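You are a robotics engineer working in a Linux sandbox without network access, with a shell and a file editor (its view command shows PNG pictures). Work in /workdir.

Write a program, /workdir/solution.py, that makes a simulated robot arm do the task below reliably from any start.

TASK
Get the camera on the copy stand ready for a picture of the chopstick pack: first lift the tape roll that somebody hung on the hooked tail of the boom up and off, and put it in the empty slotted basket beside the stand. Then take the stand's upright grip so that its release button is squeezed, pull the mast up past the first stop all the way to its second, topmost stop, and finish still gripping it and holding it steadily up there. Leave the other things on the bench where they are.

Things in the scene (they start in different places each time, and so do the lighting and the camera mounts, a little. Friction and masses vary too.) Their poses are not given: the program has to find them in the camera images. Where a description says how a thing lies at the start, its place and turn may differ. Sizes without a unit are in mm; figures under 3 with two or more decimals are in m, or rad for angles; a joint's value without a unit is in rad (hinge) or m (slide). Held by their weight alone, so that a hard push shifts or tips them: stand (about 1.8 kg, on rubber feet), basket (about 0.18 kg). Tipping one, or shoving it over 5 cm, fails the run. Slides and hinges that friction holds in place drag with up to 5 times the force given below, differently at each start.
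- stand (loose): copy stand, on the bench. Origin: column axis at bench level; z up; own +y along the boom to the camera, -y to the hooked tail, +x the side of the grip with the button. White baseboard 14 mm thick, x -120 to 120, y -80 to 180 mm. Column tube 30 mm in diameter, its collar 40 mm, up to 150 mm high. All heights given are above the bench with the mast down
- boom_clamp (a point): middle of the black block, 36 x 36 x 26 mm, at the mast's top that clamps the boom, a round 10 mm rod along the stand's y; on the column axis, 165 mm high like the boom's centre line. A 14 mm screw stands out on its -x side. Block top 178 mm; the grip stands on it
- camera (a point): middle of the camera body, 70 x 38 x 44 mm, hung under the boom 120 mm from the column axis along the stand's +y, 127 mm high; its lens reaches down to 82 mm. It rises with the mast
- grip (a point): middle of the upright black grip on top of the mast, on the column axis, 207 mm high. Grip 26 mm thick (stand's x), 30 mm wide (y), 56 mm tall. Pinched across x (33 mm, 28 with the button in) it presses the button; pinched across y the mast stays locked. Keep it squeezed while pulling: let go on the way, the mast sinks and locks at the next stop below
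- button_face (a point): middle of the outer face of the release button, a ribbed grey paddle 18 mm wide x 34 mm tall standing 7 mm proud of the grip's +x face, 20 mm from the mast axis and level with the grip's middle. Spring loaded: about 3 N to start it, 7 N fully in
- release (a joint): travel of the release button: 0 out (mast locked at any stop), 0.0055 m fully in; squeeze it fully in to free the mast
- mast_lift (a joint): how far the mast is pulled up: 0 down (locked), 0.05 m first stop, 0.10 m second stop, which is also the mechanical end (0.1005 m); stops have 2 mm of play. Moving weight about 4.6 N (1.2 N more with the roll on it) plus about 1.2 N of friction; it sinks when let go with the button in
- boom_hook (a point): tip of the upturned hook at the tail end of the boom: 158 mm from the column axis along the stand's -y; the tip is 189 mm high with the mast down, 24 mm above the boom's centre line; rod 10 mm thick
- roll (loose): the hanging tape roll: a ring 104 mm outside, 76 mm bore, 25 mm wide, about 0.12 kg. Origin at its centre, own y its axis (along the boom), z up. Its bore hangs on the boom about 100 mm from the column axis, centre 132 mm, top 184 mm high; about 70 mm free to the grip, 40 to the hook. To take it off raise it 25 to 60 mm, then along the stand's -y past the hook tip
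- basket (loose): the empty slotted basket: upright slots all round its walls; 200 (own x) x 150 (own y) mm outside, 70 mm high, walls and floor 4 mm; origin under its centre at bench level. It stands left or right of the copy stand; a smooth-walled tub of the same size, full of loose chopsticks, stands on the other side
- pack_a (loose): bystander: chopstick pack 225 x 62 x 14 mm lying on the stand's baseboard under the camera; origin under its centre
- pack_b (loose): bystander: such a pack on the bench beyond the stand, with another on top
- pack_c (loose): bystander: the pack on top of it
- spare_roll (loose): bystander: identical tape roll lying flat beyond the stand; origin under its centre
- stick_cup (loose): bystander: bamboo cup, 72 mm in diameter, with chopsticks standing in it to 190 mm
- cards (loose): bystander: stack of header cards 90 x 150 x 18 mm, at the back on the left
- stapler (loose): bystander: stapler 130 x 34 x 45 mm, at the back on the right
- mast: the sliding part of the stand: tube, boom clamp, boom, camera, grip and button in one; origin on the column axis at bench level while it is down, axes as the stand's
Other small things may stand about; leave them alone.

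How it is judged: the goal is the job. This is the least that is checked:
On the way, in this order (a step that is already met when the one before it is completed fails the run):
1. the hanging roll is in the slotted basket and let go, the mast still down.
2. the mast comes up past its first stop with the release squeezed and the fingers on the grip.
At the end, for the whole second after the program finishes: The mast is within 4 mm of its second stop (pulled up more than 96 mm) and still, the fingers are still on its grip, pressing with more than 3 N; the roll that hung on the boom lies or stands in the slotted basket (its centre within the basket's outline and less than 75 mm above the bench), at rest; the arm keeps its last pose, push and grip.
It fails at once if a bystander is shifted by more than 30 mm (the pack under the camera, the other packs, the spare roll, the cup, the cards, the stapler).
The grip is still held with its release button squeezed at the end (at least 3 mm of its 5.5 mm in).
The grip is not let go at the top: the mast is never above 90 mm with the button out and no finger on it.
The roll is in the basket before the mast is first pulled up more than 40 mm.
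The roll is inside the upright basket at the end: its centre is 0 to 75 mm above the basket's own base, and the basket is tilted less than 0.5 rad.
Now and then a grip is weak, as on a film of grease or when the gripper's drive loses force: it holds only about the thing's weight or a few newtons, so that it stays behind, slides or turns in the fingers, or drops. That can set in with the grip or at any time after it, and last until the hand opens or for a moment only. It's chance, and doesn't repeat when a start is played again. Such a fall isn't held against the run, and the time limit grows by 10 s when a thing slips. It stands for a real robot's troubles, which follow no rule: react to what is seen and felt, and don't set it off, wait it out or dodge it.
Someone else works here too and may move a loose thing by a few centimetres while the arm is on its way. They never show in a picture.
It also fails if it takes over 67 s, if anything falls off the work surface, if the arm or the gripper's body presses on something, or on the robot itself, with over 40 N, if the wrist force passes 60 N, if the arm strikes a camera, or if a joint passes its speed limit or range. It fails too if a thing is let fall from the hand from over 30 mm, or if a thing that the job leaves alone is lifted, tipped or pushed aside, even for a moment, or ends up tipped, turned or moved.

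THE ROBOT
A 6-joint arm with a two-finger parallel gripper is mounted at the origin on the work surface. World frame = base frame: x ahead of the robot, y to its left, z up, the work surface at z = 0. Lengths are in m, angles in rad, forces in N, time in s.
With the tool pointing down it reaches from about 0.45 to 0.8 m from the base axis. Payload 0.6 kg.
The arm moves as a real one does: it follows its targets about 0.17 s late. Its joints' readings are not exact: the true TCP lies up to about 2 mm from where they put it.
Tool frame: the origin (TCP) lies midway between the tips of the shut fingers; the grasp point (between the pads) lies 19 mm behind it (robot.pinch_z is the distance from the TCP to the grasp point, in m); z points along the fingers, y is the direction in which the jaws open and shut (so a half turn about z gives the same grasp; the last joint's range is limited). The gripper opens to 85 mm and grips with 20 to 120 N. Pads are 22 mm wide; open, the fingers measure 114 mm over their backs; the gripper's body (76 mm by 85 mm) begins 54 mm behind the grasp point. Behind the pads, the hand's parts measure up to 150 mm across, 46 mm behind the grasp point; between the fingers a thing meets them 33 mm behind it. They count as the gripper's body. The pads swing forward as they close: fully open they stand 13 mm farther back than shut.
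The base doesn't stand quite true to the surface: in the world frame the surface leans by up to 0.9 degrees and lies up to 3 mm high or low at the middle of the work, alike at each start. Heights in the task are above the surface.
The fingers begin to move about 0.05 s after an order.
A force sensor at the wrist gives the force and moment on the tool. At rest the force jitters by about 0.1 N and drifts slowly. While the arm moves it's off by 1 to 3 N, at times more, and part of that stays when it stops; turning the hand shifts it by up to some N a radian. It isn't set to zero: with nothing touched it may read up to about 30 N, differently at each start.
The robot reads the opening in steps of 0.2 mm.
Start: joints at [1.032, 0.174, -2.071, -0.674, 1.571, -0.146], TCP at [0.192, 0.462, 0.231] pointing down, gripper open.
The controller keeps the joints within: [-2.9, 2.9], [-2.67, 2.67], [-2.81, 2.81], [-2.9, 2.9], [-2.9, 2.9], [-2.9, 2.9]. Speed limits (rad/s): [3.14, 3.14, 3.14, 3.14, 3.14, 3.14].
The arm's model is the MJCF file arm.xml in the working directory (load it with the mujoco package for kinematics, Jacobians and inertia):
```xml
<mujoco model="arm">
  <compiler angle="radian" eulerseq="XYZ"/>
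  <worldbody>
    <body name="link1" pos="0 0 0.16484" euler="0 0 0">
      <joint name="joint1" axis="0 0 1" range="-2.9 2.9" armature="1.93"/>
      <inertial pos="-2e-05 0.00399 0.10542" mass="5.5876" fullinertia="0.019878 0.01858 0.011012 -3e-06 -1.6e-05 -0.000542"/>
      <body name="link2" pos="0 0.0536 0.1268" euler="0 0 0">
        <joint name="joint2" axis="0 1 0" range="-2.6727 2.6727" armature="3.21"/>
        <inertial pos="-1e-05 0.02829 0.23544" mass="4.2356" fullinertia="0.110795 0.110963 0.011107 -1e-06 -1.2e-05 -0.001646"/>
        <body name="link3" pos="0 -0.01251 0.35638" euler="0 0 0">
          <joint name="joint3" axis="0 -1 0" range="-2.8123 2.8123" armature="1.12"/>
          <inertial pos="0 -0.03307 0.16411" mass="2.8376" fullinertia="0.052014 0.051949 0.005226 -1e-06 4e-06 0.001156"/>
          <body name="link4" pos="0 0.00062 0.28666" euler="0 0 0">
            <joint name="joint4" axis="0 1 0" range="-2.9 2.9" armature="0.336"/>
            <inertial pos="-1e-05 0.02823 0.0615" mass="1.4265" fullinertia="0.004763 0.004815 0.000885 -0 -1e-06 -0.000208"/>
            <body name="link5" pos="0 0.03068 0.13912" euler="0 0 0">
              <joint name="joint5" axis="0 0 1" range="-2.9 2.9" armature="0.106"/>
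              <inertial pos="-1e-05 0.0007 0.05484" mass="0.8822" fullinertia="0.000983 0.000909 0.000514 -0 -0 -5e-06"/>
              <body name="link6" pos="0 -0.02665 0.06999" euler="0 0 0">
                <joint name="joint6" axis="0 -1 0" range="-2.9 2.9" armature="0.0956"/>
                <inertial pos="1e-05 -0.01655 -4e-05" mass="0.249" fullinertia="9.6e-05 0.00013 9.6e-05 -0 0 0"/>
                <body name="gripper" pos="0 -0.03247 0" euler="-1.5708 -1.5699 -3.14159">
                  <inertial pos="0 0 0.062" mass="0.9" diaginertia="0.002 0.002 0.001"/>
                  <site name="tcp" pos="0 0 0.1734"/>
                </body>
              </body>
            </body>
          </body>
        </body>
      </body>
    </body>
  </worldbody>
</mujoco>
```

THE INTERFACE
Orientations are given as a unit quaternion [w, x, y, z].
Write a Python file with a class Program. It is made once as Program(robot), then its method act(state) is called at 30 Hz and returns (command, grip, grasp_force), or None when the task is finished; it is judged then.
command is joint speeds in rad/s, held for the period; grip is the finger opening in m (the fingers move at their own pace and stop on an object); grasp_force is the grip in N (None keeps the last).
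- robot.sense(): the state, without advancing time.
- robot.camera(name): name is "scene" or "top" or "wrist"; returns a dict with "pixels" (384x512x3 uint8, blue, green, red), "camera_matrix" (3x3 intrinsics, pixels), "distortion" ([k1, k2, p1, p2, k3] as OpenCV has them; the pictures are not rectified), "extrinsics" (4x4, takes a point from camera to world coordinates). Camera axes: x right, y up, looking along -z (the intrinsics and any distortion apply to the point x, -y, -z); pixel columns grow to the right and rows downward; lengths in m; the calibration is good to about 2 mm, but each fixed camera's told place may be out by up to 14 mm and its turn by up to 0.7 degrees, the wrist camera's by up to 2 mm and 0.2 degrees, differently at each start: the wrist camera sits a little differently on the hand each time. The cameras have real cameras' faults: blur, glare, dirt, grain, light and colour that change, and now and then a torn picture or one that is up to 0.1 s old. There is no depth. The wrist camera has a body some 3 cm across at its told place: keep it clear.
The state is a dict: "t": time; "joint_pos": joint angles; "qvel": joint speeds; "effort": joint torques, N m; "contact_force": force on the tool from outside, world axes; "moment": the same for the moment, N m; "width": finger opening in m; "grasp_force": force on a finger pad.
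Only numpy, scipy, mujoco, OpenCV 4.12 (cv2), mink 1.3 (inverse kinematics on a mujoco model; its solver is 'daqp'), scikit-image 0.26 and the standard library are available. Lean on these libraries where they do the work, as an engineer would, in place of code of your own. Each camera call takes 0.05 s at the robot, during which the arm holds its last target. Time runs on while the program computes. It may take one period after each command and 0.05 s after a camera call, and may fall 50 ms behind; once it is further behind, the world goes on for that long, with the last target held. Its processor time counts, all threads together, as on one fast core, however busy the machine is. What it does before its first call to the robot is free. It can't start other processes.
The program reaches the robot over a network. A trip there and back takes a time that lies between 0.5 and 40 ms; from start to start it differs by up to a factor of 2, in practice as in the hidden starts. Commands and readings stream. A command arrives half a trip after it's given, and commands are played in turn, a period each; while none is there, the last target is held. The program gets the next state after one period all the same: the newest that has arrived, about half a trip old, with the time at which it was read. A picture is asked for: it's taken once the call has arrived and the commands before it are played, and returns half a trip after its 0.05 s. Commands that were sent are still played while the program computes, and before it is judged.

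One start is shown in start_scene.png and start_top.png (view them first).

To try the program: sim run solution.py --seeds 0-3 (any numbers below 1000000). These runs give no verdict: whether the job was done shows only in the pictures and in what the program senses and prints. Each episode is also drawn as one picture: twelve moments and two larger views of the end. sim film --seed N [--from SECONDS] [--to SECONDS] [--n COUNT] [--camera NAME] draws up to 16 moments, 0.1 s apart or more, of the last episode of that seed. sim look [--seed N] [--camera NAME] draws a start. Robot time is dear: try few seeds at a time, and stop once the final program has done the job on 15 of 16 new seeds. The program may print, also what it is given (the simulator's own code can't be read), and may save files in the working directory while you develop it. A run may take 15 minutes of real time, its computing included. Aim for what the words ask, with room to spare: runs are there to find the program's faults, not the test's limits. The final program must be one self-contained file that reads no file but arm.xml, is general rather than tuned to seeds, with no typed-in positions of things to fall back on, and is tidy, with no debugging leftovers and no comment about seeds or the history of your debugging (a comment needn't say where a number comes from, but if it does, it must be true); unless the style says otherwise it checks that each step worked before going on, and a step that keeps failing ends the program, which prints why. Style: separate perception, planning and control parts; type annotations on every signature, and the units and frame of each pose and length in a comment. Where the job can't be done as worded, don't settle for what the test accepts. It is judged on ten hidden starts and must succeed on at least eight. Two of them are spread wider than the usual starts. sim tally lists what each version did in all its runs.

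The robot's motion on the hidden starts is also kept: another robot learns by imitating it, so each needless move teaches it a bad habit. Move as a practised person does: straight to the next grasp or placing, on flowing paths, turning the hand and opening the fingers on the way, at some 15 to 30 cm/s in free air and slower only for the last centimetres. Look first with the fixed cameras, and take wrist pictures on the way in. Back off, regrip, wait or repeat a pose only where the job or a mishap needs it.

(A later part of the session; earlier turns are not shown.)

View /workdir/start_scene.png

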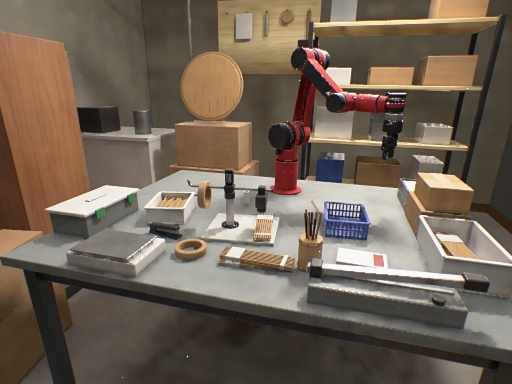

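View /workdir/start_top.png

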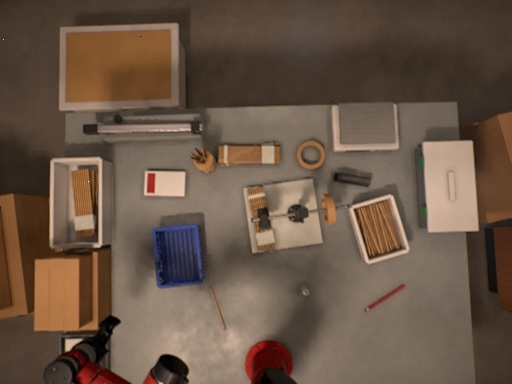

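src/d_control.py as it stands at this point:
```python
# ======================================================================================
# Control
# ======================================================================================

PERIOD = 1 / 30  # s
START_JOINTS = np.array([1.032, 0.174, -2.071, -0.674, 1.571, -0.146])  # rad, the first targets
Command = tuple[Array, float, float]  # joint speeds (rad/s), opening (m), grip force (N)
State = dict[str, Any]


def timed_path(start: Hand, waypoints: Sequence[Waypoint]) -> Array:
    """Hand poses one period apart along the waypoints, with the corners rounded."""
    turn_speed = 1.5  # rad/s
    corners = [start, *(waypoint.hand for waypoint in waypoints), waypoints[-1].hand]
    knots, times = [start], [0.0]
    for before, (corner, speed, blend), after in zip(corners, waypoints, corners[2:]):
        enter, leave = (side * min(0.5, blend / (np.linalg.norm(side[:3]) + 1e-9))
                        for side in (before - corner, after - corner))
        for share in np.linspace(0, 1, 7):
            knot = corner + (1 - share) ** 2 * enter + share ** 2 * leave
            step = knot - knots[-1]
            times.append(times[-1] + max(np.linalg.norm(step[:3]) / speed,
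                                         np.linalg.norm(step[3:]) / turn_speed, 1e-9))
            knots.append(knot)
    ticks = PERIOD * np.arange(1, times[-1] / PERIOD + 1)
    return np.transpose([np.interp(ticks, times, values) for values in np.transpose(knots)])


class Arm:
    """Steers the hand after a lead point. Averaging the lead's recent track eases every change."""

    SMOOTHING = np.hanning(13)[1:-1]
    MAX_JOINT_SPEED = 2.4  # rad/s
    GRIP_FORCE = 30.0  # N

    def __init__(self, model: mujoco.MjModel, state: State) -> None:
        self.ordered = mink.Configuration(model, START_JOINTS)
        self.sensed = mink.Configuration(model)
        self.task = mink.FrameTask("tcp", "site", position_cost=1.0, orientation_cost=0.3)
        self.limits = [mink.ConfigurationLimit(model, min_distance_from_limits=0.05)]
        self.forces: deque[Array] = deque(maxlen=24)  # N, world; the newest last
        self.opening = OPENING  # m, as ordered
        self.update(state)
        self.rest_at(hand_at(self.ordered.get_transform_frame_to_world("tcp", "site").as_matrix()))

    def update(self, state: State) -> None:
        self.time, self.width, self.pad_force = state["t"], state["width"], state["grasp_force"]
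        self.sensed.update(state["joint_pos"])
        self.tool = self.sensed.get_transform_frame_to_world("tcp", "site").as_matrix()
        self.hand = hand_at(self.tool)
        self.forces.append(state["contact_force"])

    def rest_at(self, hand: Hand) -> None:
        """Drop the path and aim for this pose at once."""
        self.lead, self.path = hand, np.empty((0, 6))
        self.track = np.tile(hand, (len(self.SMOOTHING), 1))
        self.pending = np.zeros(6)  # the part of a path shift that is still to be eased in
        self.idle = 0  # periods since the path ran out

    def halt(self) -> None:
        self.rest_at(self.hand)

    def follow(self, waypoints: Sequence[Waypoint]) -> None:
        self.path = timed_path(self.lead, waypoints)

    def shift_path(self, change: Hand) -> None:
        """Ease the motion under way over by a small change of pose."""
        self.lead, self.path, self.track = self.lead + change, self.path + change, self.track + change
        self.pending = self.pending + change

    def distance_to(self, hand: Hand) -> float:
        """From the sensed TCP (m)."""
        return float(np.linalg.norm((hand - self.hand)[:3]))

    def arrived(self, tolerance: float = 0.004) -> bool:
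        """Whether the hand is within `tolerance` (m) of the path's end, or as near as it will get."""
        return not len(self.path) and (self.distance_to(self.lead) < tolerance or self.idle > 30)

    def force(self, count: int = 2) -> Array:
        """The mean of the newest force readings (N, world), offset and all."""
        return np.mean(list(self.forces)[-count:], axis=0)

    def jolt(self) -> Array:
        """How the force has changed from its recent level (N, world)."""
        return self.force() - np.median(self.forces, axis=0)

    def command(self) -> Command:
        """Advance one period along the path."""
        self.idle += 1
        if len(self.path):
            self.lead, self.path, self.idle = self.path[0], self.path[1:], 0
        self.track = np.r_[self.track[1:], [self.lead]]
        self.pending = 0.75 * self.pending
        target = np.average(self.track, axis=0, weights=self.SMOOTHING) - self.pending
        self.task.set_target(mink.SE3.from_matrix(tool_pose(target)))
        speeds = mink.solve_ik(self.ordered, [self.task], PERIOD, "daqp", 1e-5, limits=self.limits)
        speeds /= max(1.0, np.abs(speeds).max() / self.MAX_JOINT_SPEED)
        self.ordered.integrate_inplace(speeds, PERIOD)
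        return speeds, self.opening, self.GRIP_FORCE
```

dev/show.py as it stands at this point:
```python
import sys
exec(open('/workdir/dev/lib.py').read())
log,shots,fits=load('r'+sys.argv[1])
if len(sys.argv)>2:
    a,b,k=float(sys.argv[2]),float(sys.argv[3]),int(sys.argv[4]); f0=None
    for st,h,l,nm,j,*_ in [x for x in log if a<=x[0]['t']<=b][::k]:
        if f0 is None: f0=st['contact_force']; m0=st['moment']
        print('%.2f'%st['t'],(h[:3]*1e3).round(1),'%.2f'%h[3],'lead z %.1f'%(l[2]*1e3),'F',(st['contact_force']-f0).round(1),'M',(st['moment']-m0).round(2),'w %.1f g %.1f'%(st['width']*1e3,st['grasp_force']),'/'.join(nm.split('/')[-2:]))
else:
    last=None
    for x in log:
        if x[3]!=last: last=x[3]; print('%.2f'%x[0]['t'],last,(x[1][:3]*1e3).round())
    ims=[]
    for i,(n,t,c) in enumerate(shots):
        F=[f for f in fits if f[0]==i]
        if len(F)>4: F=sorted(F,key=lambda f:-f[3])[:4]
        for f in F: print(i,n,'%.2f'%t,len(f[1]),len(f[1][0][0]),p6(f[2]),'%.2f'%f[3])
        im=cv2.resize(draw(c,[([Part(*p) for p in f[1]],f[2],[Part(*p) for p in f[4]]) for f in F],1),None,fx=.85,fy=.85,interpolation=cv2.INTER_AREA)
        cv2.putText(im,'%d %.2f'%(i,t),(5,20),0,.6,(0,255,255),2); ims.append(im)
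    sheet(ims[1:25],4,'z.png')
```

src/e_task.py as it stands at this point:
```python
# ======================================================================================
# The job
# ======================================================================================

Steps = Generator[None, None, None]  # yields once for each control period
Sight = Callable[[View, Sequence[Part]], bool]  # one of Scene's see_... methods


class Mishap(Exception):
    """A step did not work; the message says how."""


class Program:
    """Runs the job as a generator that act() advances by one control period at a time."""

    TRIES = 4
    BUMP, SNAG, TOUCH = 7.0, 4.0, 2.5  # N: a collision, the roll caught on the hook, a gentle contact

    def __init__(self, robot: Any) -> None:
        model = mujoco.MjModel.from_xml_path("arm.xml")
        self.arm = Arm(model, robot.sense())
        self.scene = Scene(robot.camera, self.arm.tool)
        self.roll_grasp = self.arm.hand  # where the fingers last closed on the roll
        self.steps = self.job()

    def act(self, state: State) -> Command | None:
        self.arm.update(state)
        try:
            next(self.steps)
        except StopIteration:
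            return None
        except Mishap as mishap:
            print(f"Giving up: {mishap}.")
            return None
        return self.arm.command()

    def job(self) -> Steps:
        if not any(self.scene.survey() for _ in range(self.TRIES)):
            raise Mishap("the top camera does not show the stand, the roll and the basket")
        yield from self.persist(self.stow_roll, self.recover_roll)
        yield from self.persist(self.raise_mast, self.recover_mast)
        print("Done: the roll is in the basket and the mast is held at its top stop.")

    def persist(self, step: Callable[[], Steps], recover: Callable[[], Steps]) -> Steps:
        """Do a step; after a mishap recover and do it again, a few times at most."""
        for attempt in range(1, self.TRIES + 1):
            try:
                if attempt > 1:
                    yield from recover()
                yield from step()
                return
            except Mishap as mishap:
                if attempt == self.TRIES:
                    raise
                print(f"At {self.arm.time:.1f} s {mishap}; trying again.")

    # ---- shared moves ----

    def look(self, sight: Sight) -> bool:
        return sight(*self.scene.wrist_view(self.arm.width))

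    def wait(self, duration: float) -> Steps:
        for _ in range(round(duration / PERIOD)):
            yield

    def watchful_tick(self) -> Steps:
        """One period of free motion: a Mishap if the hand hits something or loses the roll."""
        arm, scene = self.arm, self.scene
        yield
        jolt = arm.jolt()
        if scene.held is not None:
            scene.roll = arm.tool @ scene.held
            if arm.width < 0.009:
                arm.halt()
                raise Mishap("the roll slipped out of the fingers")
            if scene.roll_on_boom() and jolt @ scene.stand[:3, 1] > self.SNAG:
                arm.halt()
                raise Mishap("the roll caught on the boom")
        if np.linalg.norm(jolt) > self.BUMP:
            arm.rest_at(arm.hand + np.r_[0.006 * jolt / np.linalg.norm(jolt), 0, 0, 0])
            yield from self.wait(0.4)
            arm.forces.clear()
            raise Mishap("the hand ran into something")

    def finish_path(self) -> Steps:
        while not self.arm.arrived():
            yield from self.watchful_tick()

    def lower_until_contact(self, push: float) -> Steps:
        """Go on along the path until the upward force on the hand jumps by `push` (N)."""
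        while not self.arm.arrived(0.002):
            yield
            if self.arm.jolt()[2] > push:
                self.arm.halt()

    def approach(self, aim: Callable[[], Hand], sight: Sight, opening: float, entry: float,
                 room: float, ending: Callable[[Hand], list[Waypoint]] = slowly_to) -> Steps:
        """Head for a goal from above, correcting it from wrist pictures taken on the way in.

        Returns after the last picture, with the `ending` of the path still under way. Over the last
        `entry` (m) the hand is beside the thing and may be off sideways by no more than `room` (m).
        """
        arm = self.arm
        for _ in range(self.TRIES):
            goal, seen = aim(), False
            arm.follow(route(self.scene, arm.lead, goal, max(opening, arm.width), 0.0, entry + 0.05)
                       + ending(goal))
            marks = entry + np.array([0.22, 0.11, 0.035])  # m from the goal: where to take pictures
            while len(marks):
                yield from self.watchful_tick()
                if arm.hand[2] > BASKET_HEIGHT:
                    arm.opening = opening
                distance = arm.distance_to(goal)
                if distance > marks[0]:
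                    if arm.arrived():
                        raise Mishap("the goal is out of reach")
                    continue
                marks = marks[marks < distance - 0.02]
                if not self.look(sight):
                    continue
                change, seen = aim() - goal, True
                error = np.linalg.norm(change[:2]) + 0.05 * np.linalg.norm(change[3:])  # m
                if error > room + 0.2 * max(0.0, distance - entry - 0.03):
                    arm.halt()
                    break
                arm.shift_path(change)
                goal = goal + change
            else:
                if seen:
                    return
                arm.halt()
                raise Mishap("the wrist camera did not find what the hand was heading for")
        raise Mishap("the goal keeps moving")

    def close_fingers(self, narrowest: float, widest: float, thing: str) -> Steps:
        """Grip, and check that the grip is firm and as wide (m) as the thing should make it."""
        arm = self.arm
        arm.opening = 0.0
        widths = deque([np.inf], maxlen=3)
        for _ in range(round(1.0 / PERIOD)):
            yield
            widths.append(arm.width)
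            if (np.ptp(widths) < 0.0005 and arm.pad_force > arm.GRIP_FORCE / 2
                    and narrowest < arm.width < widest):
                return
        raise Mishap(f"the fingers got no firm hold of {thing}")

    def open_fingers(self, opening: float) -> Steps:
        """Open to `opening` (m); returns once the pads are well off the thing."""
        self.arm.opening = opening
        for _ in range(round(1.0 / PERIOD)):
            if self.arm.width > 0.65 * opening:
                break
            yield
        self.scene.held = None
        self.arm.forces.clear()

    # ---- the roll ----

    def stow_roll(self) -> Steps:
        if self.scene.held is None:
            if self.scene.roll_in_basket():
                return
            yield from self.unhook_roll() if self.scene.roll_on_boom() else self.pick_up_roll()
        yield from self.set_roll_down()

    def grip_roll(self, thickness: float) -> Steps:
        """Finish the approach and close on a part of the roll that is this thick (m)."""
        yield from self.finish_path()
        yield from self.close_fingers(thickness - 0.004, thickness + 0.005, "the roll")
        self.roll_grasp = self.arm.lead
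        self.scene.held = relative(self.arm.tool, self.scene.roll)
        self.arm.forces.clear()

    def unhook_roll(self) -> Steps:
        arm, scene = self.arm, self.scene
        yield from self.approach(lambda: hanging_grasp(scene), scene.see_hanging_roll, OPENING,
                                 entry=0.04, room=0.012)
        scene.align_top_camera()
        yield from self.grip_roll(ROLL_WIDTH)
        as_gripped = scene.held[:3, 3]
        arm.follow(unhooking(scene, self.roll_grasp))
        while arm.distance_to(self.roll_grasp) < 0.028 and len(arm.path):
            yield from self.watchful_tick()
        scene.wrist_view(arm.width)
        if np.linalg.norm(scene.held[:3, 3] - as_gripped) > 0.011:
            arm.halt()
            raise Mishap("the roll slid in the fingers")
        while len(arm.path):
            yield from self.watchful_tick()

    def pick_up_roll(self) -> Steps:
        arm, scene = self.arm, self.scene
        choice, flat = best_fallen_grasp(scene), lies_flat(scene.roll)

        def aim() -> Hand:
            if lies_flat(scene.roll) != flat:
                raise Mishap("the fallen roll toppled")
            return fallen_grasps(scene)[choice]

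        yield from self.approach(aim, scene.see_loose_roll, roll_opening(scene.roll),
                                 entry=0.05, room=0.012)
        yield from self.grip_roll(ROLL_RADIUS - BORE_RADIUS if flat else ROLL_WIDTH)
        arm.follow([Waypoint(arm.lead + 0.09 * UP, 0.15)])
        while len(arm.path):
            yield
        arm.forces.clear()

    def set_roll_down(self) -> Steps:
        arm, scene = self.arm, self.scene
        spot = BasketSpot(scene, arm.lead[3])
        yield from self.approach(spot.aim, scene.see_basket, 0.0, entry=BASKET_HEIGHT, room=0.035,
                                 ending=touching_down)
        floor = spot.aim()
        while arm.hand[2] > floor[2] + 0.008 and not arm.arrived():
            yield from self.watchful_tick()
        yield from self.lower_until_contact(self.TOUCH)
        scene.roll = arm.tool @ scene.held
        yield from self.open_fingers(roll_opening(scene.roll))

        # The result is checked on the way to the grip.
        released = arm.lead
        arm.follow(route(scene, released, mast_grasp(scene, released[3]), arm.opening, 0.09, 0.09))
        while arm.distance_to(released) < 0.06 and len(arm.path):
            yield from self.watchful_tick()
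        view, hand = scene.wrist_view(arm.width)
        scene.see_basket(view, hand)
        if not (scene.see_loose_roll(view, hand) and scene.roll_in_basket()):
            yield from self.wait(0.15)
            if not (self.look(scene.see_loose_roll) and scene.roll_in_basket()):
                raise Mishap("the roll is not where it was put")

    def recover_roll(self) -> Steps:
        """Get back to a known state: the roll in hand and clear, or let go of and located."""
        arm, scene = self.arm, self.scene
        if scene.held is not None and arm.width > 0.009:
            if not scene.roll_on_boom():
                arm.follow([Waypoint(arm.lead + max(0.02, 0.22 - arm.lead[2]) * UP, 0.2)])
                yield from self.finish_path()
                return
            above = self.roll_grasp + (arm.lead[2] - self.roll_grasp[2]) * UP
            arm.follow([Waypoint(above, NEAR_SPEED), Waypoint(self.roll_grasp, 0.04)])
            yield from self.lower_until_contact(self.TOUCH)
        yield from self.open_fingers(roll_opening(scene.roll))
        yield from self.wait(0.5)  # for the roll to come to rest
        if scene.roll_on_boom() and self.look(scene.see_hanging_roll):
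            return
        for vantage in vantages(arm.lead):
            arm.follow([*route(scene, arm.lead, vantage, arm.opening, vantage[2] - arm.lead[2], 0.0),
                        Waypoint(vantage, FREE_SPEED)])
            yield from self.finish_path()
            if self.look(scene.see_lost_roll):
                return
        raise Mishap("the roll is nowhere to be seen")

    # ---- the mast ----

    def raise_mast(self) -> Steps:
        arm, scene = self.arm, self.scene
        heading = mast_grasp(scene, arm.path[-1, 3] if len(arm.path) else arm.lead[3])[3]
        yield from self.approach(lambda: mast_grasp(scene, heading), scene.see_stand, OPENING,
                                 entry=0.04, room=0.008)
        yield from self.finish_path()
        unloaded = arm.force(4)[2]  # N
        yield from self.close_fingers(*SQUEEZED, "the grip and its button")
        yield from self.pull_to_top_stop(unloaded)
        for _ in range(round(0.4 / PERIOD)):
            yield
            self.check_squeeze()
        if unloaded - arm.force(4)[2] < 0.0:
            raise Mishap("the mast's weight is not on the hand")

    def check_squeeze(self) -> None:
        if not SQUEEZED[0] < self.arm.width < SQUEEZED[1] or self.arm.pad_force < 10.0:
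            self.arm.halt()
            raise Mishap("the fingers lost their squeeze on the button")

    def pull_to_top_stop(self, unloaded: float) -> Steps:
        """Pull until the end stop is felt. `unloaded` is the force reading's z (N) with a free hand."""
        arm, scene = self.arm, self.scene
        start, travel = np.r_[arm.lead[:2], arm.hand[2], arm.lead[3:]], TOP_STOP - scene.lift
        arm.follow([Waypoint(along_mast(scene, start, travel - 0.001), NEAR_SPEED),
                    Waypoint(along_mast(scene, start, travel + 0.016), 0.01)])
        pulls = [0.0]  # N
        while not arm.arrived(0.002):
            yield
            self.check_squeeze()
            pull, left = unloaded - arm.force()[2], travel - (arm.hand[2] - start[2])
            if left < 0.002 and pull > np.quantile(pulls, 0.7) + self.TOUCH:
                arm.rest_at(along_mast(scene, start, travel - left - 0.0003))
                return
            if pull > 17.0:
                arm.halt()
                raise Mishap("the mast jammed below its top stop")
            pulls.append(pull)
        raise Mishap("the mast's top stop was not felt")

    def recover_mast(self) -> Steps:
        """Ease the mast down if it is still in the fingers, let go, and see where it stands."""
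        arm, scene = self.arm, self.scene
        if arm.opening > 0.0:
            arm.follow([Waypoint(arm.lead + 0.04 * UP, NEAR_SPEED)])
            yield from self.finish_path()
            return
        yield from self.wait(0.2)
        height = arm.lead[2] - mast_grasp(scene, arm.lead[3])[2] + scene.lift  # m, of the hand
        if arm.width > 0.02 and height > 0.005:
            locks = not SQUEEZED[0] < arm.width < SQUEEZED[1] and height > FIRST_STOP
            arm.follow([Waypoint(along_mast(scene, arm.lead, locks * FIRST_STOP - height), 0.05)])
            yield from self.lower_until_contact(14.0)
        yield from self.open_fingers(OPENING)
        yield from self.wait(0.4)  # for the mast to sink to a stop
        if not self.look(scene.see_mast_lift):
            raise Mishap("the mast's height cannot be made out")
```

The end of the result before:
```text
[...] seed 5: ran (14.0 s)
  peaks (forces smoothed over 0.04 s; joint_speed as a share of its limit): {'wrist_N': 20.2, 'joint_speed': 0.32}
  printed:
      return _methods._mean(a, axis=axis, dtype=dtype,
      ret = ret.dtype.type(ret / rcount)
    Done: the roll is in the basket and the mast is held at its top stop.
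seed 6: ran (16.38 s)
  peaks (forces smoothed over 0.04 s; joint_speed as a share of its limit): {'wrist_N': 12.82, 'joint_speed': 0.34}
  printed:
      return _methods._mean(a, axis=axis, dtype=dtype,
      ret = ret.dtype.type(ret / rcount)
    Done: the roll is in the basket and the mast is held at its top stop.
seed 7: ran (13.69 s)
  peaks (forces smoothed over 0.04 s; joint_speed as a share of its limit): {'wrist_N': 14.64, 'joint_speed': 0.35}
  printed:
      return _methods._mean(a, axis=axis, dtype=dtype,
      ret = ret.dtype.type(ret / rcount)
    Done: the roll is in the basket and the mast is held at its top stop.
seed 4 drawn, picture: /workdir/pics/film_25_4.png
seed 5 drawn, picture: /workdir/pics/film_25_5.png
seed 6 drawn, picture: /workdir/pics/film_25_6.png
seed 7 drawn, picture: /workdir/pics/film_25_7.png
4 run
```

```bash
cd /workdir; sed -i 's/forces\.clear()/rezero()/' src/e_task.py; python - <<'E'
s=open('src/d_control.py').read()
s=s.replace("    def command(",'''    def rezero(self) -> None:
        """Take the present force as the level that jolts are measured from."""
        self.forces = deque([self.forces[-1]], maxlen=self.forces.maxlen)

    def command(''')
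open('src/d_control.py','w').write(s)
E
cat > dev/plot.py <<'E'
import sys
exec(open('/workdir/dev/lib.py').read())
ims=[]
for n in sys.argv[1:]:
    log,shots,fits=load('r'+n); t=np.array([x[0]['t'] for x in log]); H=np.array([x[1] for x in log]); F=np.array([x[0]['contact_force'] for x in log]); F-=F[0]
    im=np.full((400,1800,3),255,np.uint8); sx=1780/max(t[-1],16)
    def pl(tt,y,c): cv2.polylines(im,[np.c_[tt*sx,y].astype(np.int32)],False,c,1,cv2.LINE_AA)
    for s in range(int(t[-1])+1): cv2.line(im,(int(s*sx),0),(int(s*sx),400),(230,230,230)); cv2.putText(im,str(s),(int(s*sx),12),0,.4,(0,0,0))
    for y in range(0,400,50): cv2.line(im,(0,y),(1800,y),(220,220,220))
    v=np.linalg.norm(H[2:,:3]-H[:-2,:3],axis=1)/np.maximum(t[2:]-t[:-2],1e-3)
    pl(t[1:-1],399-v*500,(0,0,0)); pl(t,399-H[:,2]*500,(200,0,200)); pl(t,399-np.array([x[0]['width'] for x in log])*1000,(0,160,255))
    for k,c in enumerate([(0,0,255),(0,160,0),(255,0,0)]): pl(t,100-F[:,k]*5,c)
    for nm,tt,c in shots: cv2.circle(im,(int(tt*sx),200),3,(0,0,0),-1)
    cv2.putText(im,n,(5,40),0,.8,(0,0,0),2); ims.append(im)
sheet(ims,1,'p.png')
E
python dev/plot.py 4 5 6 7; python dev/show.py 5; python dev/show.py 5 9.3 13 2
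```

View /workdir/pics/p.png

View /workdir/pics/z.png

```text
0.06 persist/stow_roll/unhook_roll/approach/watchful_tick [189. 457. 226.]
3.44 persist/stow_roll/unhook_roll/grip_roll/finish_path/watchful_tick [ 431. -244.  218.]
4.24 persist/stow_roll/unhook_roll/grip_roll/close_fingers [ 432. -245.  146.]
4.61 persist/stow_roll/unhook_roll/watchful_tick [ 433. -246.  144.]
5.78 persist/stow_roll/set_roll_down/approach/watchful_tick [ 422. -298.  186.]
6.31 persist/stow_roll/set_roll_down/watchful_tick [ 402. -363.  170.]
7.04 persist/stow_roll/set_roll_down/lower_until_contact [ 401. -376.   74.]
7.34 persist/stow_roll/set_roll_down/open_fingers [ 402. -376.   66.]
7.51 persist/stow_roll/set_roll_down/watchful_tick [ 402. -376.   65.]
8.07 persist/raise_mast/approach/watchful_tick [ 402. -373.  130.]
9.38 persist/raise_mast/finish_path/watchful_tick [ 478. -165.  261.]
10.08 persist/raise_mast/close_fingers [ 482. -147.  194.]
10.45 persist/raise_mast/pull_to_top_stop [ 483. -147.  193.]
12.12 persist/raise_mast [ 480. -147.  294.]
12.52  [ 481. -147.  294.]
1 top 0.06 13 4 [ 478.2 -148.6   -1.8    0.    -0.   -12.5] 1.00
1 top 0.06 1 48 [753.4 223.8  -0.2  -0.   -0.   -0.9] 1.00
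1 top 0.06 1 12 [ 431.9 -374.3    0.9    0.    -0.    -4.2] 0.97
1 top 0.06 1 72 [ 456.4 -247.4  129.9    0.2    0.8  -11.6] 0.93
2 wrist 2.28 13 4 [ 482.2 -153.3   -5.7   -0.7    0.4  -14. ] 0.59
2 wrist 2.28 1 72 [ 456.5 -249.3  126.8   -0.7    0.4  -14. ] 0.00
3 wrist 2.88 13 4 [ 482.1 -150.6   -4.7   -0.1   -0.   -12.4] 0.83
3 wrist 2.88 1 72 [ 460.5 -252.8  125.7   -0.     0.2  -12.9] 0.95
4 wrist 3.44 13 4 [ 482.9 -149.7   -2.6   -0.4    0.   -12.2] 0.81
4 wrist 3.44 1 72 [ 460.7 -251.1  127.3   -0.4   -0.3  -12.3] 0.89
5 wrist 5.24 1 72 [ 460.  -253.6  159.    -0.2    0.1  -12.1] 0.93
6 wrist 5.81 1 72 [ 447.9 -308.2  170.2   -0.2    0.4  -12.7] 0.94
6 wrist 5.81 1 12 [ 438.1 -376.3   -2.8   -0.    -0.    -3.5] 0.94
7 wrist 6.31 1 72 [ 429.6 -366.3  153.4   -0.4    0.5   -7.3] 0.97
7 wrist 6.31 1 12 [ 444.2 -377.2   -3.    -0.    -0.    -3.6] 0.98
8 wrist 8.07 1 12 [ 439.1 -377.7   -3.7   -0.1   -0.    -3.5] 1.00
8 wrist 8.07 1 72 [ 430.  -378.    48.    -0.4   -0.2   -4.2] 1.00
10 wrist 8.79 13 4 [ 482.9 -149.1   -2.1   -0.5   -0.4  -12.1] 0.89
11 wrist 9.38 13 4 [ 481.3 -148.1   -2.9    0.1    0.5  -12.1] 0.77
9.32 [ 474.2 -174.2  267.4] 1.21 lead z 216.9 F [0. 0. 0.] M [0. 0. 0.] w 58.0 g 0.0 approach/watchful_tick
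9.38 [ 477.8 -164.5  260.6] 1.27 lead z 210.4 F [-0.   0.1 -1. ] M [ 0.03 -0.02 -0.02] w 58.0 g 0.0 finish_path/watchful_tick
9.52 [ 479.1 -153.7  240.9] 1.33 lead z 203.1 F [-0.9 -1.3 -3.2] M [-0.02  0.04 -0.01] w 58.0 g 0.0 finish_path/watchful_tick
9.58 [ 480.5 -151.8  235.8] 1.34 lead z 195.8 F [-1.  -1.3 -1.1] M [-0.03  0.02 -0.02] w 58.0 g 0.0 finish_path/watchful_tick
9.65 [ 481.4 -150.4  230.1] 1.35 lead z 190.1 F [-0.2 -1.5 -0.8] M [-0.03  0.01 -0.02] w 58.0 g 0.0 finish_path/watchful_tick
9.72 [ 481.4 -149.1  222.9] 1.35 lead z 190.1 F [-0.2 -1.1 -1.7] M [-0.04  0.02 -0.02] w 58.0 g 0.0 finish_path/watchful_tick
9.78 [ 481.5 -148.2  215.8] 1.36 lead z 190.1 F [-0.3 -2.1 -1.6] M [-0.04  0.01 -0.02] w 58.0 g 0.0 finish_path/watchful_tick
9.85 [ 481.6 -147.8  208.9] 1.36 lead z 190.1 F [-0.7 -1.6 -1.5] M [-0.04  0.02 -0.01] w 58.0 g 0.0 finish_path/watchful_tick
9.92 [ 481.4 -147.3  202.5] 1.36 lead z 190.1 F [-0.7 -1.  -2. ] M [-0.05 -0.   -0.01] w 58.0 g 0.0 finish_path/watchful_tick
9.98 [ 481.3 -147.1  197.6] 1.36 lead z 190.1 F [-0.8 -1.3 -2. ] M [-0.04  0.02 -0.01] w 58.0 g 0.0 finish_path/watchful_tick
10.05 [ 481.5 -147.1  194.5] 1.36 lead z 190.1 F [-0.8 -1.4 -1.8] M [-0.04  0.01 -0.01] w 58.0 g 0.0 finish_path/watchful_tick
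10.12 [ 481.9 -147.1  192.9] 1.36 lead z 190.1 F [-0.6 -1.3 -1.8] M [-0.04  0.   -0.02] w 58.0 g 0.0 raise_mast/close_fingers
10.18 [ 482.2 -147.2  192.1] 1.36 lead z 190.1 F [-0.5 -1.3 -1.8] M [-0.05  0.   -0.02] w 53.4 g 0.0 raise_mast/close_fingers
10.25 [ 482.3 -147.2  191.6] 1.36 lead z 190.1 F [-0.7 -1.5 -1.9] M [-0.03  0.01 -0.02] w 43.5 g 0.0 raise_mast/close_fingers
10.32 [ 483.3 -147.4  192.1] 1.36 lead z 190.1 F [ 4.5 -2.3 -4.3] M [-0.17 -0.8   0.  ] w 33.5 g 2.3 raise_mast/close_fingers
10.38 [ 482.8 -147.3  192.6] 1.36 lead z 190.1 F [-5.8  0.1  7.9] M [0.2  0.9  0.08] w 26.8 g 32.2 raise_mast/close_fingers
10.45 [ 482.9 -147.5  192.5] 1.36 lead z 193.8 F [-10.7   3.   12.7] M [0.88 2.11 0.04] w 26.8 g 34.1 raise_mast/pull_to_top_stop
10.52 [ 483.  -147.4  192.5] 1.36 lead z 201.1 F [-12.3   3.7  14.6] M [1.05 2.5  0.03] w 26.8 g 34.8 raise_mast/pull_to_top_stop
10.58 [ 483.  -147.4  192.5] 1.36 lead z 208.5 F [-12.1   3.4  14.5] M [1.01 2.48 0.03] w 26.8 g 34.7 raise_mast/pull_to_top_stop
10.65 [ 482.9 -147.4  192.5] 1.36 lead z 215.8 F [-7.4  1.5  9.4] M [0.58 1.5  0.06] w 26.8 g 33.5 raise_mast/pull_to_top_stop
10.72 [ 482.6 -147.2  192.7] 1.36 lead z 223.1 F [ 6.1 -4.1 -6.1] M [-0.59 -1.37  0.11] w 26.8 g 30.6 raise_mast/pull_to_top_stop
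10.78 [ 480.8 -146.5  193. ] 1.36 lead z 230.5 F [  3.   -3.2 -10.2] M [-0.68 -1.42 -0.05] w 26.8 g 33.4 raise_mast/pull_to_top_stop
10.85 [ 480.  -146.2  196.7] 1.36 lead z 237.8 F [  1.3  -2.5 -10.3] M [-0.59 -1.26 -0.07] w 26.8 g 34.7 raise_mast/pull_to_top_stop
10.92 [ 480.1 -146.2  203. ] 1.36 lead z 245.1 F [-1.1 -2.1 -9.2] M [-0.5  -0.83 -0.08] w 26.8 g 34.7 raise_mast/pull_to_top_stop
10.98 [ 480.  -146.3  209.6] 1.36 lead z 252.5 F [-0.6 -2.2 -9.4] M [-0.54 -0.9  -0.08] w 26.8 g 34.6 raise_mast/pull_to_top_stop
11.05 [ 480.  -146.3  216.6] 1.36 lead z 259.8 F [-0.3 -2.3 -9.3] M [-0.55 -0.87 -0.08] w 26.8 g 34.5 raise_mast/pull_to_top_stop
11.12 [ 480.  -146.4  223.8] 1.36 lead z 267.1 F [-0.1 -2.8 -9.6] M [-0.59 -0.88 -0.06] w 26.8 g 34.5 raise_mast/pull_to_top_stop
11.18 [ 480.  -146.4  231. ] 1.36 lead z 274.5 F [ -0.2  -2.9 -10.1] M [-0.63 -0.9  -0.06] w 26.8 g 34.4 raise_mast/pull_to_top_stop
11.25 [ 480.  -146.4  238.3] 1.36 lead z 281.8 F [-0.3 -3.  -9.7] M [-0.68 -0.91 -0.05] w 26.8 g 34.4 raise_mast/pull_to_top_stop
11.32 [ 479.9 -146.5  245.6] 1.36 lead z 289.1 F [-0.1 -3.2 -9.9] M [-0.73 -0.94 -0.05] w 26.8 g 34.3 raise_mast/pull_to_top_stop
11.38 [ 479.9 -146.6  252.9] 1.36 lead z 292.0 F [-0.  -3.5 -9.8] M [-0.76 -0.93 -0.06] w 26.8 g 34.3 raise_mast/pull_to_top_stop
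11.45 [ 479.9 -146.5  260.2] 1.36 lead z 292.7 F [-0.3 -4.  -9.5] M [-0.81 -0.96 -0.04] w 26.8 g 34.2 raise_mast/pull_to_top_stop
11.52 [ 479.9 -146.6  267.4] 1.36 lead z 293.3 F [ 0.1 -4.1 -9.7] M [-0.82 -0.95 -0.05] w 26.8 g 34.2 raise_mast/pull_to_top_stop
11.58 [ 479.9 -146.6  274.3] 1.36 lead z 294.0 F [-0.1 -3.8 -9.4] M [-0.8  -0.84 -0.05] w 26.8 g 34.1 raise_mast/pull_to_top_stop
11.65 [ 479.9 -146.7  280.2] 1.36 lead z 294.7 F [-0.5 -4.1 -8.6] M [-0.77 -0.75 -0.04] w 26.8 g 33.9 raise_mast/pull_to_top_stop
11.72 [ 479.9 -146.7  284.7] 1.36 lead z 295.3 F [-2.  -3.9 -8.5] M [-0.65 -0.52 -0.05] w 26.8 g 34.0 raise_mast/pull_to_top_stop
11.78 [ 479.9 -146.7  287.8] 1.36 lead z 296.0 F [-3.3 -3.3 -8.8] M [-0.56 -0.31 -0.05] w 26.8 g 34.1 raise_mast/pull_to_top_stop
11.85 [ 480.  -146.7  289.7] 1.36 lead z 296.7 F [-3.3 -3.3 -8.7] M [-0.56 -0.22 -0.06] w 26.8 g 33.9 raise_mast/pull_to_top_stop
11.92 [ 480.2 -146.8  291.3] 1.36 lead z 297.3 F [-3.4 -3.3 -8.8] M [-0.54 -0.1  -0.07] w 26.8 g 33.6 raise_mast/pull_to_top_stop
11.98 [ 480.3 -146.8  292.4] 1.36 lead z 298.0 F [-3.6 -2.9 -8.9] M [-0.51  0.04 -0.08] w 26.8 g 33.2 raise_mast/pull_to_top_stop
12.05 [ 480.5 -146.9  293.5] 1.36 lead z 298.7 F [-3.8 -2.8 -8.9] M [-0.48  0.14 -0.08] w 26.8 g 32.9 raise_mast/pull_to_top_stop
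12.12 [ 480.4 -146.6  293.6] 1.36 lead z 293.3 F [ -1.5  -3.2 -13.2] M [-0.7  -0.49 -0.07] w 26.8 g 33.1 persist/raise_mast
12.18 [ 480.4 -146.2  293.8] 1.36 lead z 293.3 F [ -0.8  -2.3 -14.5] M [-0.56 -0.52 -0.2 ] w 26.8 g 32.0 persist/raise_mast
12.25 [ 480.5 -146.4  293.8] 1.36 lead z 293.3 F [ -1.   -2.5 -15.2] M [-0.6  -0.47 -0.13] w 26.8 g 32.1 persist/raise_mast
12.32 [ 480.8 -146.5  293.9] 1.36 lead z 293.3 F [ -1.8  -2.2 -14.6] M [-0.61 -0.25 -0.03] w 26.8 g 31.9 persist/raise_mast
12.38 [ 480.9 -146.8  293.8] 1.36 lead z 293.3 F [ -2.6  -3.  -13.4] M [-0.57  0.03  0.02] w 26.8 g 31.9 persist/raise_mast
12.45 [ 481.1 -146.9  293.8] 1.36 lead z 293.3 F [ -2.9  -2.9 -13.1] M [-0.54  0.16  0.07] w 26.8 g 31.8 persist/raise_mast
12.52 [ 481.2 -147.   293.9] 1.36 lead z 293.3 F [ -3.3  -3.  -12.8] M [-0.53  0.25  0.11] w 26.8 g 31.9
```

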